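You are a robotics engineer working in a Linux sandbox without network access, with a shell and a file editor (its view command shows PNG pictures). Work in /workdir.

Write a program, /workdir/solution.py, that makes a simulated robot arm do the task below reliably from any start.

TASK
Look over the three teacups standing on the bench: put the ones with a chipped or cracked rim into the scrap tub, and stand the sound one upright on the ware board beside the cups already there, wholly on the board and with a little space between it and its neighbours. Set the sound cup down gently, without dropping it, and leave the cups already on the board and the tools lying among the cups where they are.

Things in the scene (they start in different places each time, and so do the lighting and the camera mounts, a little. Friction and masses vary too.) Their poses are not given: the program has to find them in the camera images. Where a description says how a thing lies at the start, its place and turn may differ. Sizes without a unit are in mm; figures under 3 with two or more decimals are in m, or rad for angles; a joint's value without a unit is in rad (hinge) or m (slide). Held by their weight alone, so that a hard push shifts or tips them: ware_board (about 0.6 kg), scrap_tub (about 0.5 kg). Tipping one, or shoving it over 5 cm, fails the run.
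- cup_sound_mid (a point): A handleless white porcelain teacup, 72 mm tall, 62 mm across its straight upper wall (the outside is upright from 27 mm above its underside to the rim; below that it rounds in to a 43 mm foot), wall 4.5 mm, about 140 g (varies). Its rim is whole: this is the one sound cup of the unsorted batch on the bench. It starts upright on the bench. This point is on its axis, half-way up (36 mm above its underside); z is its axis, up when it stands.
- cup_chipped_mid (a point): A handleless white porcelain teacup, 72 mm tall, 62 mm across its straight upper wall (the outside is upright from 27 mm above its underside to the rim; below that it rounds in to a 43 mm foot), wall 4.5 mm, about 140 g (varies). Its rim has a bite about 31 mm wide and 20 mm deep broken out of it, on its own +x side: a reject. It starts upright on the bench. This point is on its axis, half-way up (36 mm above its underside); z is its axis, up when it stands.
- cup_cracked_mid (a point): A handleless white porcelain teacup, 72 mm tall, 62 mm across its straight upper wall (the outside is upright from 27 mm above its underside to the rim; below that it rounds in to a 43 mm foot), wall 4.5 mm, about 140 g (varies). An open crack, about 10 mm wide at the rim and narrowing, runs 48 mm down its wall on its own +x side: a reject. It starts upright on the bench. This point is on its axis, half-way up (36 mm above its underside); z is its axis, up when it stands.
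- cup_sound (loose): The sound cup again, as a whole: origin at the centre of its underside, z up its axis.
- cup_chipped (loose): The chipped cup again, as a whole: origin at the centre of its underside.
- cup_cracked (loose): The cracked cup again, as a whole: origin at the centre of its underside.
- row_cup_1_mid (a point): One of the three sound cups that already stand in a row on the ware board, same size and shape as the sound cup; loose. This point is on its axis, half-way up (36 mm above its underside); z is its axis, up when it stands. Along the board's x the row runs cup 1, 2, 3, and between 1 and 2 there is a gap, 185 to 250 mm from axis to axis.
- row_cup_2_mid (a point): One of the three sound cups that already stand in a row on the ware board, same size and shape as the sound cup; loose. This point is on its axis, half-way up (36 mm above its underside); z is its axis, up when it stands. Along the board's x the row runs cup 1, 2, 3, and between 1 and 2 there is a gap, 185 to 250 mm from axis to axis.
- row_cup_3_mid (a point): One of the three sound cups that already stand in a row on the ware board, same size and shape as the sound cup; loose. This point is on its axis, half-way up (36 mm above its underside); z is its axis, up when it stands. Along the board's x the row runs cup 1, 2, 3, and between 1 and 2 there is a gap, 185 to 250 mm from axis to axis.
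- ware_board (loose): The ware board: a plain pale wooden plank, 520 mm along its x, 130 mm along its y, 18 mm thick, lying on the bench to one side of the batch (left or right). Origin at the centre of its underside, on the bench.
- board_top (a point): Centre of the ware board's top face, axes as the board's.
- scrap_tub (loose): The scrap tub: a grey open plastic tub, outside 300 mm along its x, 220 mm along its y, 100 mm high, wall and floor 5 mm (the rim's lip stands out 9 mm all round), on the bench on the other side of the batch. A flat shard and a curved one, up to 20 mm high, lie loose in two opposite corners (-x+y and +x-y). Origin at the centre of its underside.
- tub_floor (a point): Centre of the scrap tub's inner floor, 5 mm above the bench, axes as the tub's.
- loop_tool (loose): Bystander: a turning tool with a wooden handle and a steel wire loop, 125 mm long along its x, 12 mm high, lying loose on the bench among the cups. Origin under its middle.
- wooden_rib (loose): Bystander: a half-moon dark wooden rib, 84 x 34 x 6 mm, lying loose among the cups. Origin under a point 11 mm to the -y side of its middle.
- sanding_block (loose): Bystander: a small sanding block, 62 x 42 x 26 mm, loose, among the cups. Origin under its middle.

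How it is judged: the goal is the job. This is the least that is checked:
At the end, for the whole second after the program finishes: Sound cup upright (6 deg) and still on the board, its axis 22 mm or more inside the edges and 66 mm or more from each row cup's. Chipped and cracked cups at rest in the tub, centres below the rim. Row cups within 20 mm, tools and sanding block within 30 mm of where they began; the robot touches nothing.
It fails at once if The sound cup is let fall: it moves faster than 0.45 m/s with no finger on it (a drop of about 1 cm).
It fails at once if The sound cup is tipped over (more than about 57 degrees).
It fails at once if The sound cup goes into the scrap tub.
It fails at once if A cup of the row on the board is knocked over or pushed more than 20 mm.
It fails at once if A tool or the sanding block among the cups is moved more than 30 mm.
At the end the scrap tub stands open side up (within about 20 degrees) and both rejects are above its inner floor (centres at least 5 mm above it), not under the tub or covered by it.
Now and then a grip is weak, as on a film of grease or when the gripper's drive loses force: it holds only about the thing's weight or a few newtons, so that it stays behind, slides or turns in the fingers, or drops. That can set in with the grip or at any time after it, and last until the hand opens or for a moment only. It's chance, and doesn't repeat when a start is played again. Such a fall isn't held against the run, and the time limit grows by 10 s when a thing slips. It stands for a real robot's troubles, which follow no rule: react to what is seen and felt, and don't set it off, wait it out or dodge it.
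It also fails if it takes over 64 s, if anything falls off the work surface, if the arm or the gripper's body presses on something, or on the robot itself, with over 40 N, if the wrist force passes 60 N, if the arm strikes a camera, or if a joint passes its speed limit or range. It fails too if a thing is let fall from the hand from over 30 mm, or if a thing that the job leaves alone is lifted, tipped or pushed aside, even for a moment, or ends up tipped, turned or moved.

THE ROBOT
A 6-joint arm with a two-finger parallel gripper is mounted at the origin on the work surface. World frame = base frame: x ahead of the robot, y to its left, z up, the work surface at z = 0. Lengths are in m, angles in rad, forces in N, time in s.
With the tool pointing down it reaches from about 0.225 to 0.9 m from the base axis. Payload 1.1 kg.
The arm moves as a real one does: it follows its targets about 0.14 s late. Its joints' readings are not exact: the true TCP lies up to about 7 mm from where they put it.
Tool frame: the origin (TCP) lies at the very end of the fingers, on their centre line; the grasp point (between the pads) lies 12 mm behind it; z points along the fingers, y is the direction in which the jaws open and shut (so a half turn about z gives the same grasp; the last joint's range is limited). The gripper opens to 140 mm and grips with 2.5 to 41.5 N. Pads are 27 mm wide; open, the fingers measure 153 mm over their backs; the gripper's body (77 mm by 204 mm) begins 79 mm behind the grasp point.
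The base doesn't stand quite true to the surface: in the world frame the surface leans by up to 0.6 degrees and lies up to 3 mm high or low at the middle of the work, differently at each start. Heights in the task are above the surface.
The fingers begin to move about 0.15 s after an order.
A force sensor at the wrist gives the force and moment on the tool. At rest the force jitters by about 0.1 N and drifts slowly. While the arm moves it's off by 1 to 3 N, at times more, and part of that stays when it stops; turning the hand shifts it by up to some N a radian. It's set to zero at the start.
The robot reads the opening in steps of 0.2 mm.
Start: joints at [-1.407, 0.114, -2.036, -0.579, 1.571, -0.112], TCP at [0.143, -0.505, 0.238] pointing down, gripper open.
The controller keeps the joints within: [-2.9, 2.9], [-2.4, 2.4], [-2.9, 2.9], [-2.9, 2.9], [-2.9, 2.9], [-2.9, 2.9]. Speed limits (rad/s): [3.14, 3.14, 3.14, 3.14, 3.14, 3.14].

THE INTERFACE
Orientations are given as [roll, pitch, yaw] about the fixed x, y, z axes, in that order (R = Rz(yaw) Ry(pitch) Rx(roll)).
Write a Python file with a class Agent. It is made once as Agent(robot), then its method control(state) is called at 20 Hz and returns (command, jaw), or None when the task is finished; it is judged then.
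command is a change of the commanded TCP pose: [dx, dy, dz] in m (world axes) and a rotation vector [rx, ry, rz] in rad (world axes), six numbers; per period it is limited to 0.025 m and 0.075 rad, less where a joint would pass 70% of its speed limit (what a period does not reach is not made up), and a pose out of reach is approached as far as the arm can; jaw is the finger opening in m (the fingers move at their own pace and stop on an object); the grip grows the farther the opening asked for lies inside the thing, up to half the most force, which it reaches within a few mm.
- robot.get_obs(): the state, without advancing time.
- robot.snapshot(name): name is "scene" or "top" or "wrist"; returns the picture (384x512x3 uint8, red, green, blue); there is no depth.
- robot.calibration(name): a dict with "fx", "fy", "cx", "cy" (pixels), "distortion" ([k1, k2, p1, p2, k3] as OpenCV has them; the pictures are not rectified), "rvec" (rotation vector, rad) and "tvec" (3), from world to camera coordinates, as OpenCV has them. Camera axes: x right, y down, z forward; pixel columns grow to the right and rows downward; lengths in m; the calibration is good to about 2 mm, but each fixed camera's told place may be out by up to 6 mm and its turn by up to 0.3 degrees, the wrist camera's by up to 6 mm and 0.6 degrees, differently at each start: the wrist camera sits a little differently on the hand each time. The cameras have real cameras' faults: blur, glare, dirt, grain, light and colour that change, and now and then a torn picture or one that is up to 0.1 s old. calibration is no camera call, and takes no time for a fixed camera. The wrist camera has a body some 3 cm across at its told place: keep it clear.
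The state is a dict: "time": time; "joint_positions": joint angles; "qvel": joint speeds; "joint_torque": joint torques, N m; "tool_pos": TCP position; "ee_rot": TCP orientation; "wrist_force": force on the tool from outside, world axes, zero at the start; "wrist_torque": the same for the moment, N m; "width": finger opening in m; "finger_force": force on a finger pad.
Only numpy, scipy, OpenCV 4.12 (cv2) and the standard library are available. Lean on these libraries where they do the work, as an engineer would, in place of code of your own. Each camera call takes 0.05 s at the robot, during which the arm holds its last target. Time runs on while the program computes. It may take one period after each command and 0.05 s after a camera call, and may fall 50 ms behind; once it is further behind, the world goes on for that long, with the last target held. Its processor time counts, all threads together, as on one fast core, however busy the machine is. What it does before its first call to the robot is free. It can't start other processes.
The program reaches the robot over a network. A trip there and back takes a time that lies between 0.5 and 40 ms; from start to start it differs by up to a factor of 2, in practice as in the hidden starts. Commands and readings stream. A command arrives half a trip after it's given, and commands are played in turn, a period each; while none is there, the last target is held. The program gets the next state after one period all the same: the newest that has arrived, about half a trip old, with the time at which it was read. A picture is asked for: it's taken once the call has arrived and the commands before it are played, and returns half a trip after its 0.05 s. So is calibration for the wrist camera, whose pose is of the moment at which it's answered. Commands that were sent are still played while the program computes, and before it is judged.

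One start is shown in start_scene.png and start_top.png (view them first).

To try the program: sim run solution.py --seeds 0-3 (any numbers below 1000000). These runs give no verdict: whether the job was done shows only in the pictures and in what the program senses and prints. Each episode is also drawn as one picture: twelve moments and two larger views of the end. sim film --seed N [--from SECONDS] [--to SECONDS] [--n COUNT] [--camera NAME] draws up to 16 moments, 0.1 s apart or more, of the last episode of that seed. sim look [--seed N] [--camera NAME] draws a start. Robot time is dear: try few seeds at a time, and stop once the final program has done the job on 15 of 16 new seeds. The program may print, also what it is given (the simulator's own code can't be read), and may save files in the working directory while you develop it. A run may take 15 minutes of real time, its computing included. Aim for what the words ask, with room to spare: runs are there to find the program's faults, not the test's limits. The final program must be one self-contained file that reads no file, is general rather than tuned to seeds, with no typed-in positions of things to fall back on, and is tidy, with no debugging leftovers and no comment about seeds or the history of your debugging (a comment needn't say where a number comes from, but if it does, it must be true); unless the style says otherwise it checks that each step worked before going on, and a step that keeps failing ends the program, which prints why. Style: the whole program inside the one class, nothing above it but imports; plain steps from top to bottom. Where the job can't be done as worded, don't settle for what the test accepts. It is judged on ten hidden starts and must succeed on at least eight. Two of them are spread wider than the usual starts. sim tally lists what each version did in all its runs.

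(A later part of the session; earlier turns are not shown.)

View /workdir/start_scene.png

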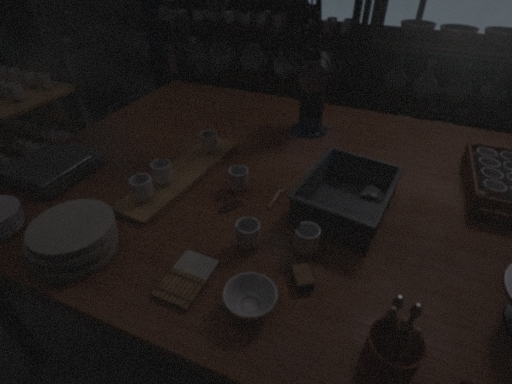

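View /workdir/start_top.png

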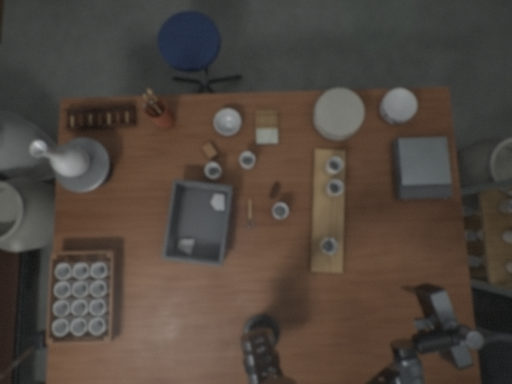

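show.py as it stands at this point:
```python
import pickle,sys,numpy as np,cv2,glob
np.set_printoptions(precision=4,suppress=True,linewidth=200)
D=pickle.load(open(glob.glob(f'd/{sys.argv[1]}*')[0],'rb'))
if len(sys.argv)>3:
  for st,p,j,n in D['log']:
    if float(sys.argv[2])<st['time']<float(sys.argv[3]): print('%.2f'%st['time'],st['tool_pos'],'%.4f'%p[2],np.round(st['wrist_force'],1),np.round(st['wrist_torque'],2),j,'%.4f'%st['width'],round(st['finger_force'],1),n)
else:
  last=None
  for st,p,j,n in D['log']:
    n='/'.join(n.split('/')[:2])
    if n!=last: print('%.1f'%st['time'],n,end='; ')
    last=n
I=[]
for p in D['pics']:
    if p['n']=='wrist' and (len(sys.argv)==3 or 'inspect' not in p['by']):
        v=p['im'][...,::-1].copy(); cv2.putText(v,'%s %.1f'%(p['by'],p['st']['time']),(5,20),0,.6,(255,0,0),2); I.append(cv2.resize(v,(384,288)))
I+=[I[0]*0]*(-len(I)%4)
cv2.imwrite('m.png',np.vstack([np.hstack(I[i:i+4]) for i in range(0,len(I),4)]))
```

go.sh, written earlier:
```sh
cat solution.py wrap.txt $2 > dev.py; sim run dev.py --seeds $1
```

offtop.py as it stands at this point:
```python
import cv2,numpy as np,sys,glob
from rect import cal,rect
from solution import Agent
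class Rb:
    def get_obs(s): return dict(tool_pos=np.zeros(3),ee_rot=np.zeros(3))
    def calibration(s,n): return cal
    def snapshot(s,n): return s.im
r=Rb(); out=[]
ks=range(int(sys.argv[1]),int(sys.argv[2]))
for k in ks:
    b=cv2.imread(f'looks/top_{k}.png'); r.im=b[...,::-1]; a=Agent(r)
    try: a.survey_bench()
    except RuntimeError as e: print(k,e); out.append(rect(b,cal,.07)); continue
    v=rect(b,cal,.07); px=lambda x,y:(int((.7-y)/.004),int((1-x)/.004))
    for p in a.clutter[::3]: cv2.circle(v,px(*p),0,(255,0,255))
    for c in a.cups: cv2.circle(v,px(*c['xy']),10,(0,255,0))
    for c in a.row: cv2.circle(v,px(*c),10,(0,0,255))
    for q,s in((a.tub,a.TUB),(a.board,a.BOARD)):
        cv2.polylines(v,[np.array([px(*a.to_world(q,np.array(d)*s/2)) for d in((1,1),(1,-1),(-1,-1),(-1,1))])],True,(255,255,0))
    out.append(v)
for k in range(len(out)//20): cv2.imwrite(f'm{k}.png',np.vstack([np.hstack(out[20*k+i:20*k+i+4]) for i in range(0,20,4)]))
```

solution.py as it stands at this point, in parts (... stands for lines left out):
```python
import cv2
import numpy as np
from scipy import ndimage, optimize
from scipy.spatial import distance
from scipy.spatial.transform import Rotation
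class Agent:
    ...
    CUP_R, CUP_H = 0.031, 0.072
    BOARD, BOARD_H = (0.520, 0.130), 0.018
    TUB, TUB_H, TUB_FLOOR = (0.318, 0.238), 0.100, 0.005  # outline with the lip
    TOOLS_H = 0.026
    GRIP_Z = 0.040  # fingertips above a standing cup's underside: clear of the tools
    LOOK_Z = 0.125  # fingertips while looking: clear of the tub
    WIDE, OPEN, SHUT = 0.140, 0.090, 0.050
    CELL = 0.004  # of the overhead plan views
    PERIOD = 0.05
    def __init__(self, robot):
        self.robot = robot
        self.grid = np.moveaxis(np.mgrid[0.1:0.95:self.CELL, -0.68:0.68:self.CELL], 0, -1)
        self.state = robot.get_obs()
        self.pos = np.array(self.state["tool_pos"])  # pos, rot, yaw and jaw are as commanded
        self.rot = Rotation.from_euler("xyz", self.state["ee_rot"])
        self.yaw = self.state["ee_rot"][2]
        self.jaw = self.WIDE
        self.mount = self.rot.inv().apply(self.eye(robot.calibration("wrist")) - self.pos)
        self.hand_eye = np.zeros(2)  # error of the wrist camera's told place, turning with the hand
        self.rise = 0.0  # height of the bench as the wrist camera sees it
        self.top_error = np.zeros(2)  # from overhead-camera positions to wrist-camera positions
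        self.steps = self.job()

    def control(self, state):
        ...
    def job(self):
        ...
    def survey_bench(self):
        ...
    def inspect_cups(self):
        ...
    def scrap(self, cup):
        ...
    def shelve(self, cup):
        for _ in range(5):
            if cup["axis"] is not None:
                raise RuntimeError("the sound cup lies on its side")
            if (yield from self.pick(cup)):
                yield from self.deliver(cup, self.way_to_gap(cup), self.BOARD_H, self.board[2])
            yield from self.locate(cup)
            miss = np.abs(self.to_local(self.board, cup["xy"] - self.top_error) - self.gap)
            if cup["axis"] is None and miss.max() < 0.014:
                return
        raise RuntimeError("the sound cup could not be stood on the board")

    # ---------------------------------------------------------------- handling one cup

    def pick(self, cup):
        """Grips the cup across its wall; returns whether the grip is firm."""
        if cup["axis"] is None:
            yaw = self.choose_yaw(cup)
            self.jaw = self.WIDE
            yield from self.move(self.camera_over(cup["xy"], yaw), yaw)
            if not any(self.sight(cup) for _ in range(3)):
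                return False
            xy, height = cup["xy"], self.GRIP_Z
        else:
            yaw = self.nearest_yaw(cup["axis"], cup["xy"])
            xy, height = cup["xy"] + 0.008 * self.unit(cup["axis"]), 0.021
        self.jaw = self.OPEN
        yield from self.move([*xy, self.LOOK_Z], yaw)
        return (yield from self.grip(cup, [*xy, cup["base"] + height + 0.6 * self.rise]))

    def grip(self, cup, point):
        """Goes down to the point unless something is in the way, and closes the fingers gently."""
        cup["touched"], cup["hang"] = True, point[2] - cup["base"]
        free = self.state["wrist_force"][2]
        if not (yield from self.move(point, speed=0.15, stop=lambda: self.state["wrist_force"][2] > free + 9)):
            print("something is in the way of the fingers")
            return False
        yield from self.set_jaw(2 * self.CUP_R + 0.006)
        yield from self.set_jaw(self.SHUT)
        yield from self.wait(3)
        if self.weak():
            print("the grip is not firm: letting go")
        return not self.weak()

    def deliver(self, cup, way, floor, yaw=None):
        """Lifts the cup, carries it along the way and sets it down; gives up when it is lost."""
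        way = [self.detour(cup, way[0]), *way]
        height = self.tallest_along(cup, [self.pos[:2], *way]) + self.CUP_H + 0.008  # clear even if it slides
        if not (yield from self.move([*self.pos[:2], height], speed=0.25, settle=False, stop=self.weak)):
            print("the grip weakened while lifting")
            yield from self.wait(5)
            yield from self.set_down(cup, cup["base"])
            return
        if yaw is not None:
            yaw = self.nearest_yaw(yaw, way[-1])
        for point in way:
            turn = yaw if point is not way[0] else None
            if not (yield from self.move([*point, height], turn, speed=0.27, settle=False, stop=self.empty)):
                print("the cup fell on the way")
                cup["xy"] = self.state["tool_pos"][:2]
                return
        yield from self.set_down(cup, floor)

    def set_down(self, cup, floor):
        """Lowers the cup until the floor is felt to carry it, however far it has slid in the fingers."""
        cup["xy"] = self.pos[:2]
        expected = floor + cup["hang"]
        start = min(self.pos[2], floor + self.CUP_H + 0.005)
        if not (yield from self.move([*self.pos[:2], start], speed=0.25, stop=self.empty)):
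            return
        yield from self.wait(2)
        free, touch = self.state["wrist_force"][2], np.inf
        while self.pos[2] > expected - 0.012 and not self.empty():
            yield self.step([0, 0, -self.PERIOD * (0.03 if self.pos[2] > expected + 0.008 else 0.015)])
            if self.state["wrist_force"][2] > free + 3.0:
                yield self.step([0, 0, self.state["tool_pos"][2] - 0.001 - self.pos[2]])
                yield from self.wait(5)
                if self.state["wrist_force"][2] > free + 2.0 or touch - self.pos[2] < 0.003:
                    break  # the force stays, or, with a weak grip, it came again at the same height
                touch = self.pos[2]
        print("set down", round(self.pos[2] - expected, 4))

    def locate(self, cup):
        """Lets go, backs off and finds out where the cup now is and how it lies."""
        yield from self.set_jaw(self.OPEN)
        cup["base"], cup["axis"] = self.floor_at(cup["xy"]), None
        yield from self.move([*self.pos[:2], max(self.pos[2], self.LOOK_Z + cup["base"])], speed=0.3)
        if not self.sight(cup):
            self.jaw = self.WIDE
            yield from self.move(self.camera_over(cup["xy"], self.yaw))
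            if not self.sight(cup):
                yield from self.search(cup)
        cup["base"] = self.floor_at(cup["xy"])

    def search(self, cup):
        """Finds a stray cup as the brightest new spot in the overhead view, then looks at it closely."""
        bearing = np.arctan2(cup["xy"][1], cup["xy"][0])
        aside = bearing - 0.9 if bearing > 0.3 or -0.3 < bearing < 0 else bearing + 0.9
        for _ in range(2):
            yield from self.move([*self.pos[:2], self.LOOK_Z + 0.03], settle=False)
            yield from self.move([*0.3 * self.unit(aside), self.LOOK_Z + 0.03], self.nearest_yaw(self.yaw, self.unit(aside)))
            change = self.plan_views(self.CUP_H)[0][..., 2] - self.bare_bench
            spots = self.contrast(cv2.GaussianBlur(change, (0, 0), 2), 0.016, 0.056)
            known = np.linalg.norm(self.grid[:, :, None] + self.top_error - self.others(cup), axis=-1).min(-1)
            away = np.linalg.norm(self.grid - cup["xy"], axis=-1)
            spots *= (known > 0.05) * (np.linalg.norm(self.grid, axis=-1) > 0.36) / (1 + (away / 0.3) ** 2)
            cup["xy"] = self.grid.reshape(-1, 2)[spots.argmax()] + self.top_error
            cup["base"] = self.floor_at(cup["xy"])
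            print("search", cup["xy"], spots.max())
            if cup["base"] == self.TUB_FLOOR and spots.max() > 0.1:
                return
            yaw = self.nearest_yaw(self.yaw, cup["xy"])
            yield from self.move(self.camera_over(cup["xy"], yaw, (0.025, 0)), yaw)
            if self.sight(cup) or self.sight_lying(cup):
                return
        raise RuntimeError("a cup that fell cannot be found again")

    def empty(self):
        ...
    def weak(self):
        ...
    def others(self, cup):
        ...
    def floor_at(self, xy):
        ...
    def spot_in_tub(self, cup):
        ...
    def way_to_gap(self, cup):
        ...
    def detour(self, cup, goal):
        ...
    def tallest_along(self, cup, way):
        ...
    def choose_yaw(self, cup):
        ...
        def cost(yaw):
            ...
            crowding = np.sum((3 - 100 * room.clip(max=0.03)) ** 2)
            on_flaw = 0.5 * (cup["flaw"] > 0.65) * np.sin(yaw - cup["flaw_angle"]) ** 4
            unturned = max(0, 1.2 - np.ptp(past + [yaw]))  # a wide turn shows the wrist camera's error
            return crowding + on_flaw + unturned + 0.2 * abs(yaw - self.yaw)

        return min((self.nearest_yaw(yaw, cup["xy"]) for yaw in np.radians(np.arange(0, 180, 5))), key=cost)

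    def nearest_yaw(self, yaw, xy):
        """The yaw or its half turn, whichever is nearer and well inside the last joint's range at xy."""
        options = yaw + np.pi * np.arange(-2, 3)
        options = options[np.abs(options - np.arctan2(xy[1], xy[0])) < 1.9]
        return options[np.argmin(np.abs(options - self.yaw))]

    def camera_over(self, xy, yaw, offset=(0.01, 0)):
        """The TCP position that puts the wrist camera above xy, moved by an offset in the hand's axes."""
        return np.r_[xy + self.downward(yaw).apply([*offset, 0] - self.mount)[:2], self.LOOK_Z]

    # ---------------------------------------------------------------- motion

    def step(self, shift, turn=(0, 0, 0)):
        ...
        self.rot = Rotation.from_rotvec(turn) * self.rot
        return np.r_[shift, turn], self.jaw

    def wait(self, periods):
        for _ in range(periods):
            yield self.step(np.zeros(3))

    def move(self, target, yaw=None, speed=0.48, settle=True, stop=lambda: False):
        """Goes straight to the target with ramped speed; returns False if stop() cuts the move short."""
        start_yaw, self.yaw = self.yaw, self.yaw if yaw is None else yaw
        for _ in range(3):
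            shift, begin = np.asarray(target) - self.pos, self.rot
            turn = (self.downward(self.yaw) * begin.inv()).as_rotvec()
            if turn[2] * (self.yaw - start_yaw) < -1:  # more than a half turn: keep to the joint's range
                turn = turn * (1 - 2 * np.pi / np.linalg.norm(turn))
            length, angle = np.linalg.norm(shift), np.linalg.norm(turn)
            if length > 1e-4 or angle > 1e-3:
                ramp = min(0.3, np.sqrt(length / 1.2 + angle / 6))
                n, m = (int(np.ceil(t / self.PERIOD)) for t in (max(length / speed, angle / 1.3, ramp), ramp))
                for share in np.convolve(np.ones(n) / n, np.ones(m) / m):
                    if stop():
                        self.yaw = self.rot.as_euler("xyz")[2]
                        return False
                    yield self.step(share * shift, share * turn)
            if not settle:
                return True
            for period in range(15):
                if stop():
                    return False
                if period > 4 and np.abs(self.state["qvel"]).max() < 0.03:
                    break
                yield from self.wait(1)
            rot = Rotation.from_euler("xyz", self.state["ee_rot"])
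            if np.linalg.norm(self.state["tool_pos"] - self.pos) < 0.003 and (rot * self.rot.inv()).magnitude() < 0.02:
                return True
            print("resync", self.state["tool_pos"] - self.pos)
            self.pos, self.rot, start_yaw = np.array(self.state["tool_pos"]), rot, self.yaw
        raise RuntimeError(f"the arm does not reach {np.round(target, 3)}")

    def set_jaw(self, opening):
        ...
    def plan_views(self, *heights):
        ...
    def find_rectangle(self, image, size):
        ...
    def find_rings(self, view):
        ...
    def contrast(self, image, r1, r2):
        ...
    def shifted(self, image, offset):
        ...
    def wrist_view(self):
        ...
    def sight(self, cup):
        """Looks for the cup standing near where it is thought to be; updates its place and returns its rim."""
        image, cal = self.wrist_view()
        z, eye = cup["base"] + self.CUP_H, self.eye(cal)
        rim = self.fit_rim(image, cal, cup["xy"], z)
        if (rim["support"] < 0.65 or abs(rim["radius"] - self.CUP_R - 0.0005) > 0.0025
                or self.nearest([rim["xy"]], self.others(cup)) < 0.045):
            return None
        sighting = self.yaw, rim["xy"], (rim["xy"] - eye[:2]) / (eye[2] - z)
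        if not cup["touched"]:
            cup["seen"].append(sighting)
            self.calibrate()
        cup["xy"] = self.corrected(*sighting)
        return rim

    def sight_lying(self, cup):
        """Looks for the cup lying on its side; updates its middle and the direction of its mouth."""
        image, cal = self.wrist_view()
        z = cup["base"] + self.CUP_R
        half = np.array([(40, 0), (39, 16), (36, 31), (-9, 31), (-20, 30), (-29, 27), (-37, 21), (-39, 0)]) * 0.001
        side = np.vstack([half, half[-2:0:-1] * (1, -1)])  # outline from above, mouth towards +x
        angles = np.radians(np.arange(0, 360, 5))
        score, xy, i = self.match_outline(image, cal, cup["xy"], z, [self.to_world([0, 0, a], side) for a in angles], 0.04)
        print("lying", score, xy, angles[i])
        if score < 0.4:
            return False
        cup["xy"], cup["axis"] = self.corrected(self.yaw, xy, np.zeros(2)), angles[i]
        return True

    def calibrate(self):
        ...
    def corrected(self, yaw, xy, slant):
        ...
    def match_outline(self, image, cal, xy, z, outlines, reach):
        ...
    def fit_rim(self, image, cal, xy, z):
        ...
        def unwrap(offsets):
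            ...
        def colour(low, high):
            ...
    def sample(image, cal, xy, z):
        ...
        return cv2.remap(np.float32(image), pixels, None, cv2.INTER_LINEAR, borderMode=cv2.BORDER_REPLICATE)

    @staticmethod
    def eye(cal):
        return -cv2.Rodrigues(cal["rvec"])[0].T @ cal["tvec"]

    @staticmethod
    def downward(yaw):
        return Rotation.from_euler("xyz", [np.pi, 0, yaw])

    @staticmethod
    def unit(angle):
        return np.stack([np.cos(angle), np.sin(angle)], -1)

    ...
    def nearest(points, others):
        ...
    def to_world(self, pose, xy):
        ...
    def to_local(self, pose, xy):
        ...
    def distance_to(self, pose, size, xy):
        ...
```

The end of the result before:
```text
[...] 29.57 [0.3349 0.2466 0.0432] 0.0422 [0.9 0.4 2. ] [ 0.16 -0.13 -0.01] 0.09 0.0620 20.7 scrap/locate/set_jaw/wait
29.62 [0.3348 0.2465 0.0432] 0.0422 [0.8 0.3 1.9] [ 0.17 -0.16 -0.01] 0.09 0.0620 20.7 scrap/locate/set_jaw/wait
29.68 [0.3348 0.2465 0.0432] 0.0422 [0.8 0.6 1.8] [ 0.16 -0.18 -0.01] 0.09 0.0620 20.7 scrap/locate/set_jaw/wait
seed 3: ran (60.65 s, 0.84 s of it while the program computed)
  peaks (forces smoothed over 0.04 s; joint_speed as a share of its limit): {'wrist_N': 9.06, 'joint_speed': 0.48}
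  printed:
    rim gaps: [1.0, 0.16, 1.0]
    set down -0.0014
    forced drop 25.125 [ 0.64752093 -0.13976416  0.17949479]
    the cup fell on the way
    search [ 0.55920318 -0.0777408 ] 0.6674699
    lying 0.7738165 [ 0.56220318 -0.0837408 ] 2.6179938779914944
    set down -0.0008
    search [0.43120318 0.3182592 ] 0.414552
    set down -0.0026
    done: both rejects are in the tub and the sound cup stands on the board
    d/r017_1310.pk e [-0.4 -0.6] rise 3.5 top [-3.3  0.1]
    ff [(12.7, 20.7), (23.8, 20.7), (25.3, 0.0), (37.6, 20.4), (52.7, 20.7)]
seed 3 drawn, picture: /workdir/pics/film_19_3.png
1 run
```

```bash
cd /workdir; python3 show.py r017; python3 show.py r017 0 0
```

View /workdir/m.png

View /workdir/pics/film_19_3.png

```text
0.0 inspect_cups/move; 8.4 scrap/pick; 12.8 scrap/deliver; 18.1 scrap/locate; 19.4 scrap/pick; 24.0 scrap/deliver; 25.4 scrap/locate; 33.6 scrap/pick; 37.8 scrap/deliver; 45.0 scrap/locate; 49.0 shelve/pick; 52.9 shelve/deliver; 57.9 shelve/locate; 59.2 ;
```

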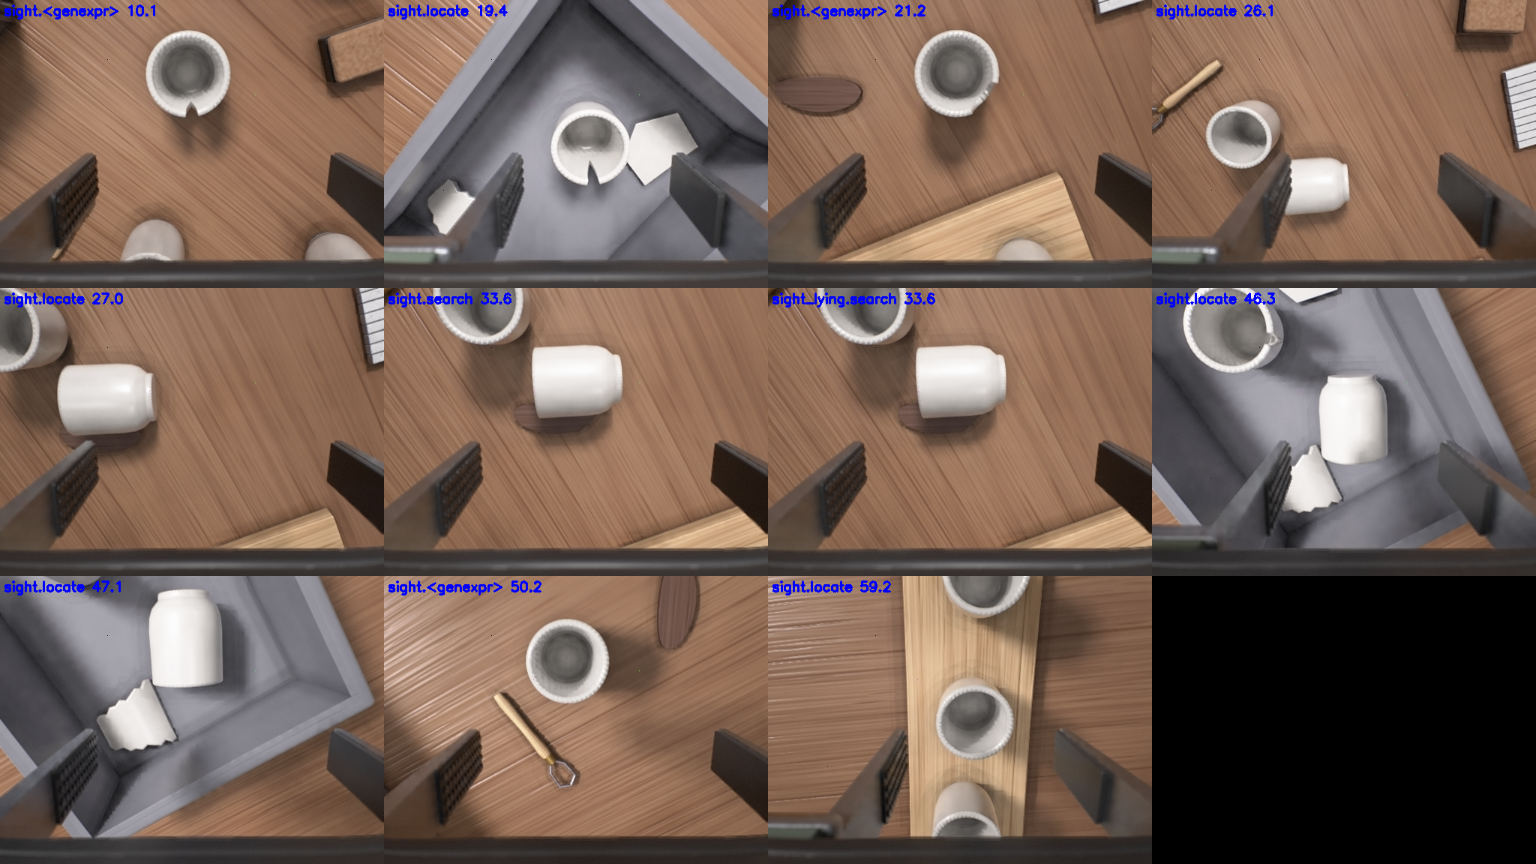

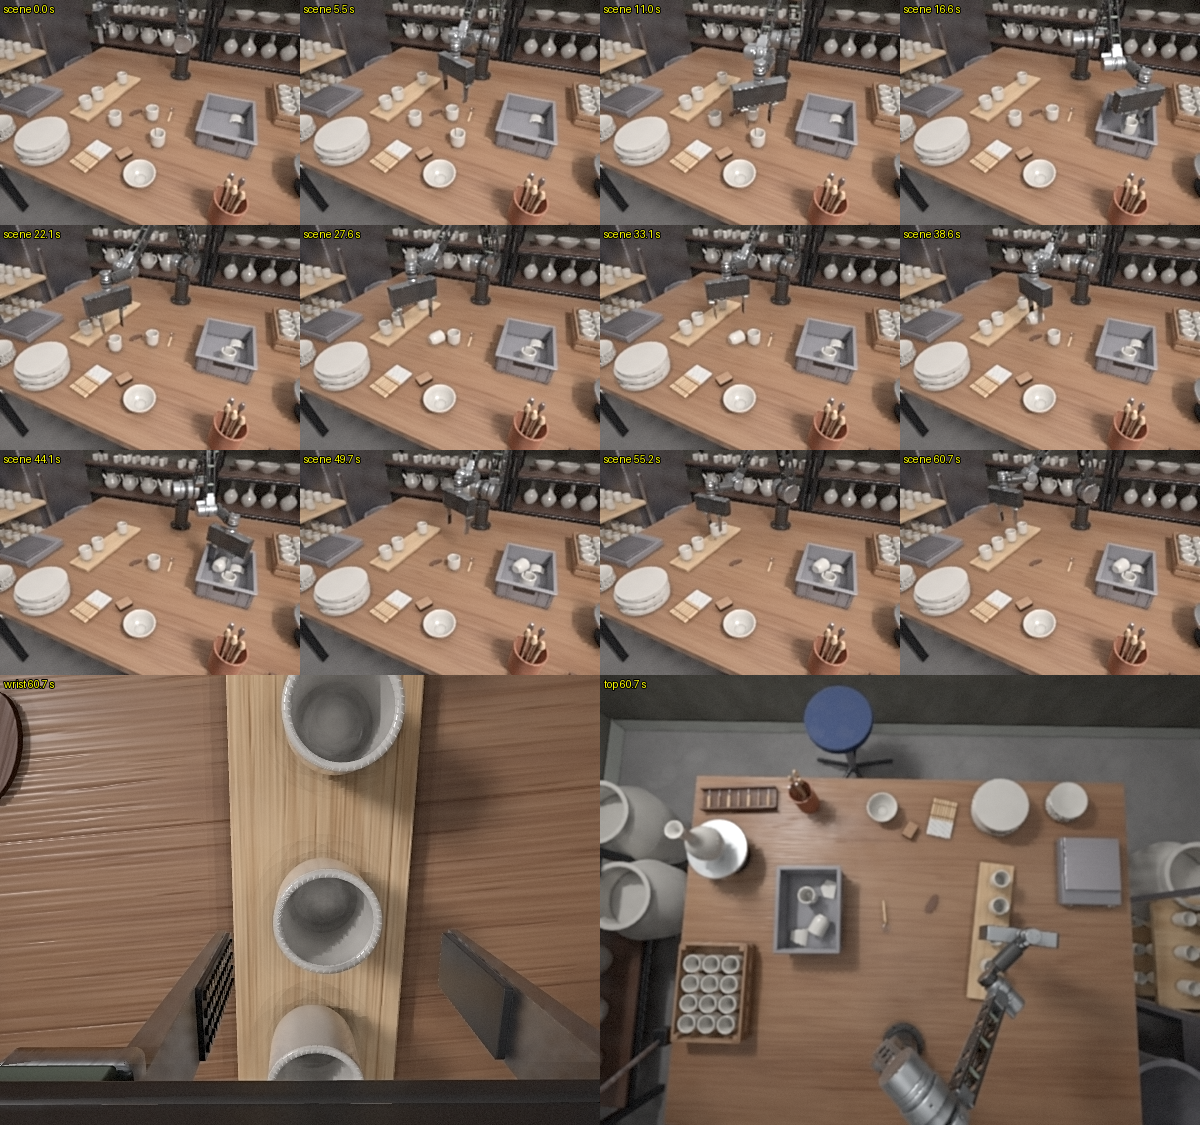

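```bash
cd /workdir; python3 - <<'E'
s=open('solution.py').read()
def rep(a,b):
    global s
    assert s.count(a)==1,a
    s=s.replace(a,b)
rep('''  # pos, rot, yaw and jaw are as commanded''','''  # pos, rot, yaw, tilt and jaw are as commanded''')
rep('''        self.yaw = self.state["ee_rot"][2]
''','''        self.yaw, self.tilt = self.state["ee_rot"][2], 0.0
''')
rep('''                raise RuntimeError("the sound cup lies on its side")
            if (yield''','''                yield from self.stand_up(cup)
            elif (yield''')
a=s.index('    def pick('); b=s.index('    def grip(')
s=s[:a]+'''    def pick(self, cup):
        """Looks again and grips the cup across its wall; returns whether the grip is firm."""
        standing = cup["axis"] is None
        yaw = self.choose_yaw(cup) if standing else self.nearest_yaw(cup["axis"], cup["xy"])
        if not (yield from self.look(cup, yaw, self.sight if standing else self.sight_lying)):
            return False
        if standing:
            xy, height = cup["xy"], self.GRIP_Z
        else:
            xy, height = cup["xy"] + 0.008 * self.unit(cup["axis"]), self.CUP_R - 0.010
            yaw = self.nearest_yaw(cup["axis"], xy)
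        self.jaw = self.OPEN
        yield from self.move([*xy, self.LOOK_Z], yaw)
        return (yield from self.grip(cup, [*xy, cup["base"] + height + 0.6 * self.rise]))

    def stand_up(self, cup):
        """Grips a lying cup with the hand leaning, turns it a quarter turn and stands it where it began."""
        if not (yield from self.look(cup, self.nearest_yaw(cup["axis"], cup["xy"]), self.sight_lying)):
            return
        yaw = self.nearest_yaw(cup["axis"], cup["xy"])
        lean = np.sign(np.cos(yaw - cup["axis"]))
        tilt, upright = lean * np.radians(35), -lean * np.radians(55)
        point = np.r_[cup["xy"] + 0.012 * self.unit(cup["axis"]), cup["base"] + self.CUP_R + 0.6 * self.rise]
        point += self.facing(yaw, tilt).apply([0, 0, 0.012])
        home = np.r_[cup["top_xy"] + self.top_error, 0.041 + 0.6 * self.rise]
        turns = np.arctan2(home[1], home[0]) + np.linspace(-1.5, 1.5, 21)
        turn = max(turns, key=lambda y: min(self.hand_room(cup, home, y, upright), 0.04) - 0.01 * abs(y - turns[10]))
        if min(self.hand_room(cup, point, yaw, tilt), self.hand_room(cup, home, turn, upright)) < 0.01:
            raise RuntimeError("the sound cup has fallen over, and there is no room to stand it up")
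        self.jaw = self.OPEN
        yield from self.move([*point[:2], self.LOOK_Z], yaw, tilt)
        if not (yield from self.grip(cup, point)):
            return
        cup["hang"], height = home[2], self.TUB_H + 0.06
        for xy, y, t in ((point[:2], yaw, tilt), (home[:2], turn, tilt), (home[:2], turn, upright)):
            if not (yield from self.move([*xy, height], y, t, speed=0.27, settle=False, stop=self.empty)):
                cup["xy"] = self.state["tool_pos"][:2]
                return
        yield from self.set_down(cup, 0.0)

    def look(self, cup, yaw, *finders):
        """Holds the wrist camera above the cup; returns whether one of the finders sees it."""
        self.jaw = self.WIDE
        yield from self.move(self.camera_over(cup["xy"], yaw, (0.015, 0)), yaw)
        return any(find(cup) for find in finders * 2)

'''+s[b:]
rep('''(0.03 if self.pos[2] > expected + 0.008 else 0.015)''','''(0.03 if self.pos[2] > expected + 0.005 else 0.011)''')
rep('''        if not self.sight(cup):
            self.jaw = self.WIDE
            yield from self.move(self.camera_over(cup["xy"], self.yaw))
            if not self.sight(cup):
                yield from self.search(cup)
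''','''        if self.tilt:
            yield from self.move(self.pos, tilt=0.0)
        if not (self.sight(cup) or (yield from self.look(cup, self.yaw, self.sight, self.sight_lying))):
            yield from self.search(cup)
''')
rep('''            yaw = self.nearest_yaw(self.yaw, cup["xy"])
            yield from self.move(self.camera_over(cup["xy"], yaw, (0.025, 0)), yaw)
            if self.sight(cup) or self.sight_lying(cup):
''','''            if (yield from self.look(cup, self.nearest_yaw(self.yaw, cup["xy"]), self.sight, self.sight_lying)):
''')
rep('''    def nearest_yaw(''','''    def hand_room(self, cup, point, yaw, tilt):
        """Sideways room between the low parts of the leaning hand and the tub, the other cups and the clutter."""
        body = np.mgrid[-0.04:0.04:5j, -0.102:0.102:9j, -0.19:-0.09:6j].reshape(3, -1).T
        parts = point + self.facing(yaw, tilt).apply(np.vstack([body, self.mount * (1.25, 1, 1)]))
        low = parts[parts[:, 2] < self.TUB_H + 0.01, :2]
        return min(self.nearest(low, self.others(cup)) - self.CUP_R, self.nearest(low - self.top_error, self.clutter),
                   self.distance_to(self.tub, self.TUB, low - self.top_error).min(initial=1.0))

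    def nearest_yaw(''')
rep('def camera_over(self, xy, yaw, offset=(0.01, 0)):','def camera_over(self, xy, yaw, offset=(0, 0)):')
rep('self.downward(yaw).apply([*offset','self.facing(yaw).apply([*offset')
rep('def move(self, target, yaw=None, speed','def move(self, target, yaw=None, tilt=None, speed')
rep('''        start_yaw, self.yaw = self.yaw, self.yaw if yaw is None else yaw
''','''        start_yaw = self.yaw
        self.yaw = self.yaw if yaw is None else yaw
        self.tilt = self.tilt if tilt is None else tilt
''')
rep('''            shift, begin = np.asarray(target) - self.pos, self.rot
            turn = (self.downward(self.yaw) * begin.inv()).as_rotvec()
''','''            shift = np.asarray(target) - self.pos
            turn = (self.facing(self.yaw, self.tilt) * self.rot.inv()).as_rotvec()
''')
rep('''    def downward(yaw):
        return Rotation.from_euler("xyz", [np.pi, 0, yaw])''','''    def facing(yaw, tilt=0.0):
        return Rotation.from_euler("xyz", [np.pi, tilt, yaw])''')
rep('abs(rim["radius"] - self.CUP_R - 0.0005) > 0.0025','not 0.029 < rim["radius"] < 0.035')
rep('if score < 0.4:','if score < 0.55 or self.nearest([xy], self.others(cup)) < 0.045:')
rep('''        half = np.array([(40, 0), (39, 16), (36, 31), (-9, 31), (-20, 30), (-29, 27), (-37, 21), (-39, 0)]) * 0.001''','''        half = np.array([(40, 0), (39, 16), (36, 31), (-9, 31), (-20, 30), (-29, 26), (-37, 21), (-39, 0)]) * 0.001''')
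rep("for a in angles], 0.04)","for a in angles], 0.045)")
open('solution.py','w').write(s)
E
python3 - <<'E'
import pickle,glob,numpy as np,cv2,time
from solution import Agent
a=Agent.__new__(Agent); a.yaw=0;a.hand_eye=np.zeros(2);a.rise=0; a.others=lambda c:np.array([[9,9.]])
D=pickle.load(open(glob.glob('d/r017*')[0],'rb'))
for i,args,o in D['fits'][-14:]:
    p=D['pics'][i]
    a.wrist_view=lambda:(cv2.GaussianBlur(np.log(np.float32(p['im'])+20),(0,0),.7),p['cal'])
    t=time.process_time(); print(p['by'],round(p['st']['time'],1),round(o['support'],2),round(o['radius'],4),end=' '); a.sight_lying(dict(xy=args[0],base=args[1]-.072))
print(time.process_time()-t)
E
for s in $(seq 100 179); do f=$(sim look --seed $s --camera top | awk '{print $2}'); mv $f looks/top_$s.png; done
python3 - <<'E'
import cv2,numpy as np,glob,re
exec(open('offtop.py').read().split('r=Rb()')[0])
import inspect,textwrap
class A(Agent):
    def find_rings(s,view):
        blue = view[..., 2].copy()
        pale = cv2.GaussianBlur(blue - view[..., 0], (0, 0), 0.8)
        s.score = np.cbrt(s.contrast(blue, 0.026, 0.042).clip(0) * s.contrast(pale, 0.020, 0.044).clip(0)* (s.contrast(blue, 0.026, 0.008) + 0.08).clip(0))
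        s.rings=Agent.find_rings(s,view); return s.rings
r=Rb(); out=[]
for f in glob.glob('looks/*'):
    r.im=cv2.imread(f)[...,::-1]; a=A(r)
    try: a.survey_bench()
    except RuntimeError as e: print(f,e); continue
    low,high=sorted((a.tub[1],a.board[1]))
    sc=lambda p:a.score[round((p[0]-.1)/.004),round((p[1]+.68)/.004)]
    b=[sc(p) for p in a.rings if low<p[1]<high and np.linalg.norm(p)<.87 and a.distance_to(a.board,a.BOARD,p)>.015 and a.distance_to(a.tub,a.TUB,p)>.01]+[0.04]
    out.append((b[2]/b[3],f,np.round(b[:4],2),round(min(map(sc,a.row)),2),np.round(a.gap,3),np.round([a.to_local(a.board,p)[1] for p in a.row],3)))
for o in sorted(out)[:8]: print(o)
print(min(o[3] for o in out),np.abs([o[5] for o in out]).max())
E
python3 offtop.py 100 140
```

View /workdir/m1.png

```text
sight.inspect_cups 7.4 1.0 0.0315 lying 0.32697564 [0.51432159 0.03867364] 3.3161255787892263
sight.inspect_cups 7.4 1.0 0.0315 lying 0.3250351 [0.51411398 0.03804003] 3.2288591161895095
sight.inspect_cups 8.4 0.96 0.032 lying 0.29687434 [0.694 0.098] 2.705260340591211
sight.inspect_cups 8.4 0.96 0.032 lying 0.29497376 [0.69357716 0.09801585] 2.705260340591211
sight.<genexpr> 10.1 0.97 0.032 lying 0.2545844 [0.70262437 0.09000979] 5.585053606381854
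sight.locate 19.4 0.82 0.0317 lying 0.3826773 [0.57928776 0.32309012] 4.4505895925855405
sight.<genexpr> 21.2 0.86 0.032 lying 0.2885204 [ 0.64762066 -0.15419076] 3.3161255787892263
sight.locate 26.1 0.38 0.032 lying 0.20143068 [ 0.60134844 -0.09600278] 3.0543261909900767
sight.locate 27.0 0.36 0.0316 lying 0.2121162 [ 0.64134844 -0.07600278] 1.5707963267948966
sight.search 33.6 0.39 0.0319 lying 0.7929346 [ 0.56220318 -0.0837408 ] 2.705260340591211
sight.locate 46.3 0.43 0.0311 lying 0.6574642 [0.42920318 0.3252592 ] 2.705260340591211
sight.locate 47.1 0.44 0.0319 lying 0.68929213 [0.43220318 0.3232592 ] 2.705260340591211
sight.<genexpr> 50.2 1.0 0.0317 lying 0.3407705 [0.50414291 0.02698977] 4.71238898038469
sight.locate 59.2 0.84 0.0311 lying 0.34500426 [ 0.44573209 -0.30390608] 6.1086523819801535
0.19797877400000008
(np.float32(1.2059528), 'looks/top_116.png', array([0.23, 0.21, 0.15, 0.12], dtype=float32), np.float32(0.06), array([-0.028,  0.002]), array([0.004, 0.   , 0.008]))
(np.float32(1.2488747), 'looks/top_125.png', array([0.27, 0.19, 0.15, 0.12], dtype=float32), np.float32(0.12), array([-0.046, -0.001]), array([ 0.005, -0.008,  0.013]))
(np.float32(1.4381208), 'looks/top_4.png', array([0.33, 0.32, 0.22, 0.15], dtype=float32), np.float32(0.27), array([-0.014,  0.002]), array([-0.007,  0.01 ,  0.005]))
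(np.float32(1.4811789), 'looks/top_171.png', array([0.3 , 0.26, 0.2 , 0.14], dtype=float32), np.float32(0.15), array([-0.024,  0.01 ]), array([ 0.02 ,  0.   , -0.004]))
(np.float32(1.549666), 'looks/top_0.png', array([0.31, 0.22, 0.22, 0.14], dtype=float32), np.float32(0.13), array([-0.034,  0.004]), array([-0.001,  0.008,  0.014]))
(np.float32(1.5565192), 'looks/top_123.png', array([0.32, 0.27, 0.18, 0.12], dtype=float32), np.float32(0.17), array([-0.04 , -0.006]), array([-0.004, -0.009, -0.005]))
(np.float32(1.6346581), 'looks/top_115.png', array([0.2 , 0.2 , 0.17, 0.1 ], dtype=float32), np.float32(0.26), array([-0.03 ,  0.008]), array([ 0.009,  0.008, -0.011]))
(np.float32(1.7241071), 'looks/top_145.png', array([0.33, 0.32, 0.22, 0.13], dtype=float32), np.float32(0.18), array([-0.032,  0.002]), array([ 0.008, -0.005,  0.017]))
0.06 0.02
```

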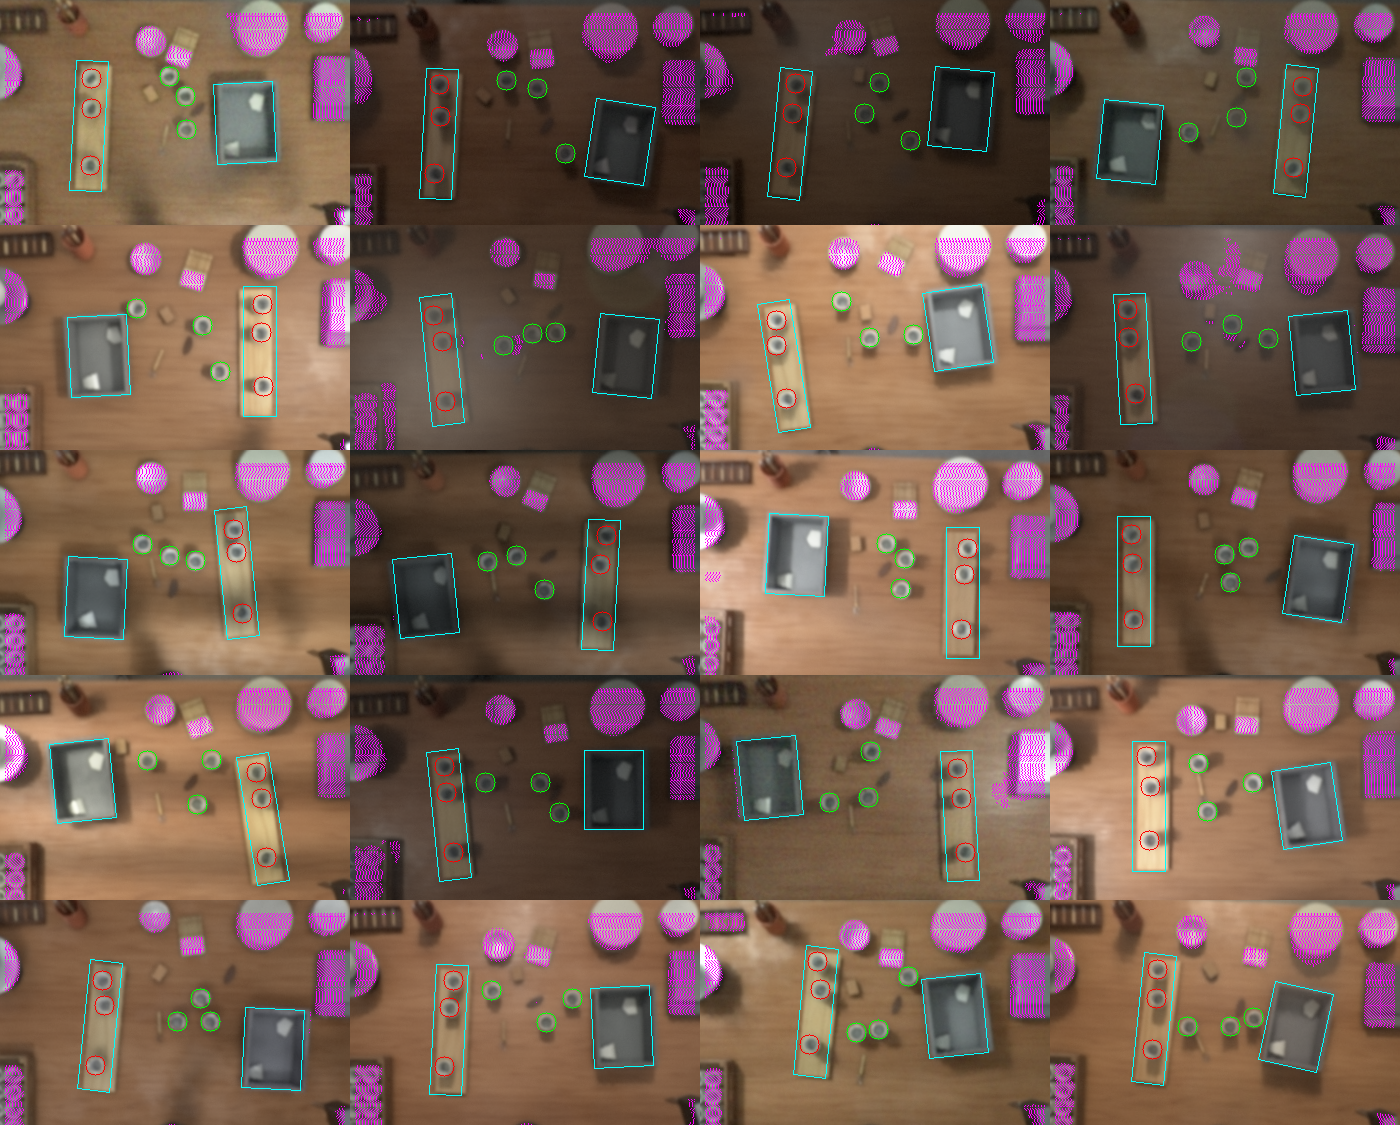

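```bash
cd /workdir; python3 - <<'E'
import cv2,numpy as np,glob,pickle
from scipy import ndimage
exec(open('offtop.py').read().split('r=Rb()')[0])
class A(Agent):
    def find_rings(s,view):
        blue = view[..., 2].copy()
        pale = cv2.GaussianBlur(blue - view[..., 0], (0, 0), 0.8)
        s.f=s.contrast(blue, 0.026, 0.042),s.contrast(pale, 0.020, 0.044),s.contrast(blue, 0.026, 0.008)
        return Agent.find_rings(s,view)
r=Rb(); L=[]
for f in glob.glob('looks/*'):
    r.im=cv2.imread(f)[...,::-1]; a=A(r); a.survey_bench(); L.append((f,a))
for off in [(0,0,.08),(.05,0,.05),(.05,.02,.03),(.1,.02,.03),(.1,.05,.03),(.15,.03,.02),(.1,0,0.02)]:
    B=[];Rw=[]
    for f,a in L:
        sc=np.cbrt(np.prod([(x+o).clip(0) for x,o in zip(a.f,off)],0)); pk=(sc==ndimage.maximum_filter(sc,21))&(sc>.01); P=a.grid[pk]; S=sc[pk]
        low,high=sorted((a.tub[1],a.board[1])); db=a.distance_to(a.board,a.BOARD,P)
        for m,T,O in(((low<P[:,1])&(P[:,1]<high)&(np.linalg.norm(P,axis=1)<.87)&(db>.015)&(a.distance_to(a.tub,a.TUB,P)>.01),np.array([c['xy'] for c in a.cups]),B),(db<-.03,a.row,Rw)):
            t=np.linalg.norm(P[:,None]-T,axis=2).min(1)<.015
            O.append((round(float((S[t].min() if t.sum()==3 else 0)/S[m&~t].max(initial=.03)),2),f[10:-4],round(float(S[t].min()),2)))
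    print(off,sorted(B)[:4],sorted(Rw)[:4],min(x[2] for x in Rw))
cv2.imwrite('m.png',np.hstack([cv2.resize(rect(cv2.imread(f'looks/top_{k}.png'),cal,.07),None,fx=2,fy=2) for k in(116,125)]))
E
cat > tip.txt <<'E'
_B2=Agent
class Agent(_B2):
    def scrap(s,cup):
        return; yield
    def shelve(s,cup):
        yield from s.pick(cup)
        p=s.pos.copy()
        yield from s.move([p[0],p[1],.14])
        g=[0.42,np.mean([s.tub[1],s.board[1]])+DY]
        yield from s.move([*g,.14],YAW)
        yield from s.move([*g,.09],tilt=TILT)
        yield from s.move([*g,.05],speed=.1)
        yield from s.set_jaw(.12)
        yield from s.move([*g,.14]); cup['xy']=np.array(g)
        yield from s.locate(cup)
        print('located',s.state['time'],cup['xy'],cup['axis'])
        yield from _B2.shelve(s,cup)
E
(echo "DY=-0.03;YAW=0.5;TILT=0.8"; cat tip.txt) > x.txt; sh go.sh 8 x.txt
```

View /workdir/m.png

```text
(0, 0, 0.08) [(1.21, '116', 0.15), (1.25, '125', 0.15), (1.44, '4', 0.22), (1.48, '171', 0.2)] [(1.71, '0', 0.13), (2.11, '116', 0.06), (2.29, '148', 0.19), (2.52, '29', 0.17)] 0.06
(0.05, 0, 0.05) [(1.53, '4', 0.19), (1.57, '116', 0.16), (1.76, '125', 0.16), (1.88, '123', 0.18)] [(2.21, '0', 0.16), (2.39, '116', 0.08), (2.77, '11', 0.22), (3.22, '135', 0.22)] 0.08
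(0.05, 0.02, 0.03) [(2.09, '4', 0.15), (2.19, '115', 0.18), (2.38, '150', 0.15), (2.53, '0', 0.22)] [(2.27, '116', 0.08), (2.54, '0', 0.16), (2.95, '11', 0.22), (3.39, '7', 0.28)] 0.08
(0.1, 0.02, 0.03) [(1.81, '4', 0.16), (1.93, '115', 0.19), (2.14, '116', 0.17), (2.2, '171', 0.23)] [(2.58, '0', 0.18), (2.85, '11', 0.24), (3.26, '7', 0.31), (3.28, '116', 0.1)] 0.1
(0.1, 0.05, 0.03) [(1.59, '4', 0.16), (1.81, '115', 0.2), (1.9, '123', 0.2), (2.01, '116', 0.18)] [(2.67, '11', 0.25), (2.84, '7', 0.32), (3.01, '139', 0.32), (3.04, '153', 0.18)] 0.11
(0.15, 0.03, 0.02) [(1.09, '4', 0.12), (1.55, '18', 0.15), (1.78, '115', 0.2), (1.82, '116', 0.18)] [(2.93, '11', 0.25), (3.07, '7', 0.33), (3.19, '139', 0.32), (3.29, '160', 0.28)] 0.11
(0.1, 0, 0.02) [(1.6, '4', 0.12), (2.09, '115', 0.18), (2.27, '18', 0.14), (2.3, '116', 0.16)] [(2.83, '116', 0.08), (3.2, '0', 0.17), (3.3, '11', 0.22), (3.96, '7', 0.3)] 0.08
seed 8: ran (32.62 s, 1.05 s of it while the program computed)
  peaks (forces smoothed over 0.04 s; joint_speed as a share of its limit): {'wrist_N': 2.62, 'joint_speed': 0.7}
  printed:
    rim gaps: [1.0, 0.14, 1.0]
    lying 0.6337798 [ 0.458 -0.017] 0.5235987755982988
    located 21.7167 [ 0.45988203 -0.01666791] 0.5235987755982988
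    lying 0.7964508 [ 0.45588203 -0.01766791] 0.5235987755982988
    resync [ 0.0018262  -0.00077569 -0.00021984]
    resync [ 0.02872825 -0.00404791  0.01513564]
    resync [ 0.02917989 -0.00243877  0.01618063]
    stopped: the arm does not reach [ 0.484 -0.022  0.077]
    d/r018_8592.pk e [-1.8  0.6] rise 2.7 top [4.4 2.1]
    ff [(13.6, 20.8), (26.0, 20.5), (27.9, 14.1), (27.9, 20.8)]
seed 8 drawn, picture: /workdir/pics/film_20_8.png
1 run
```

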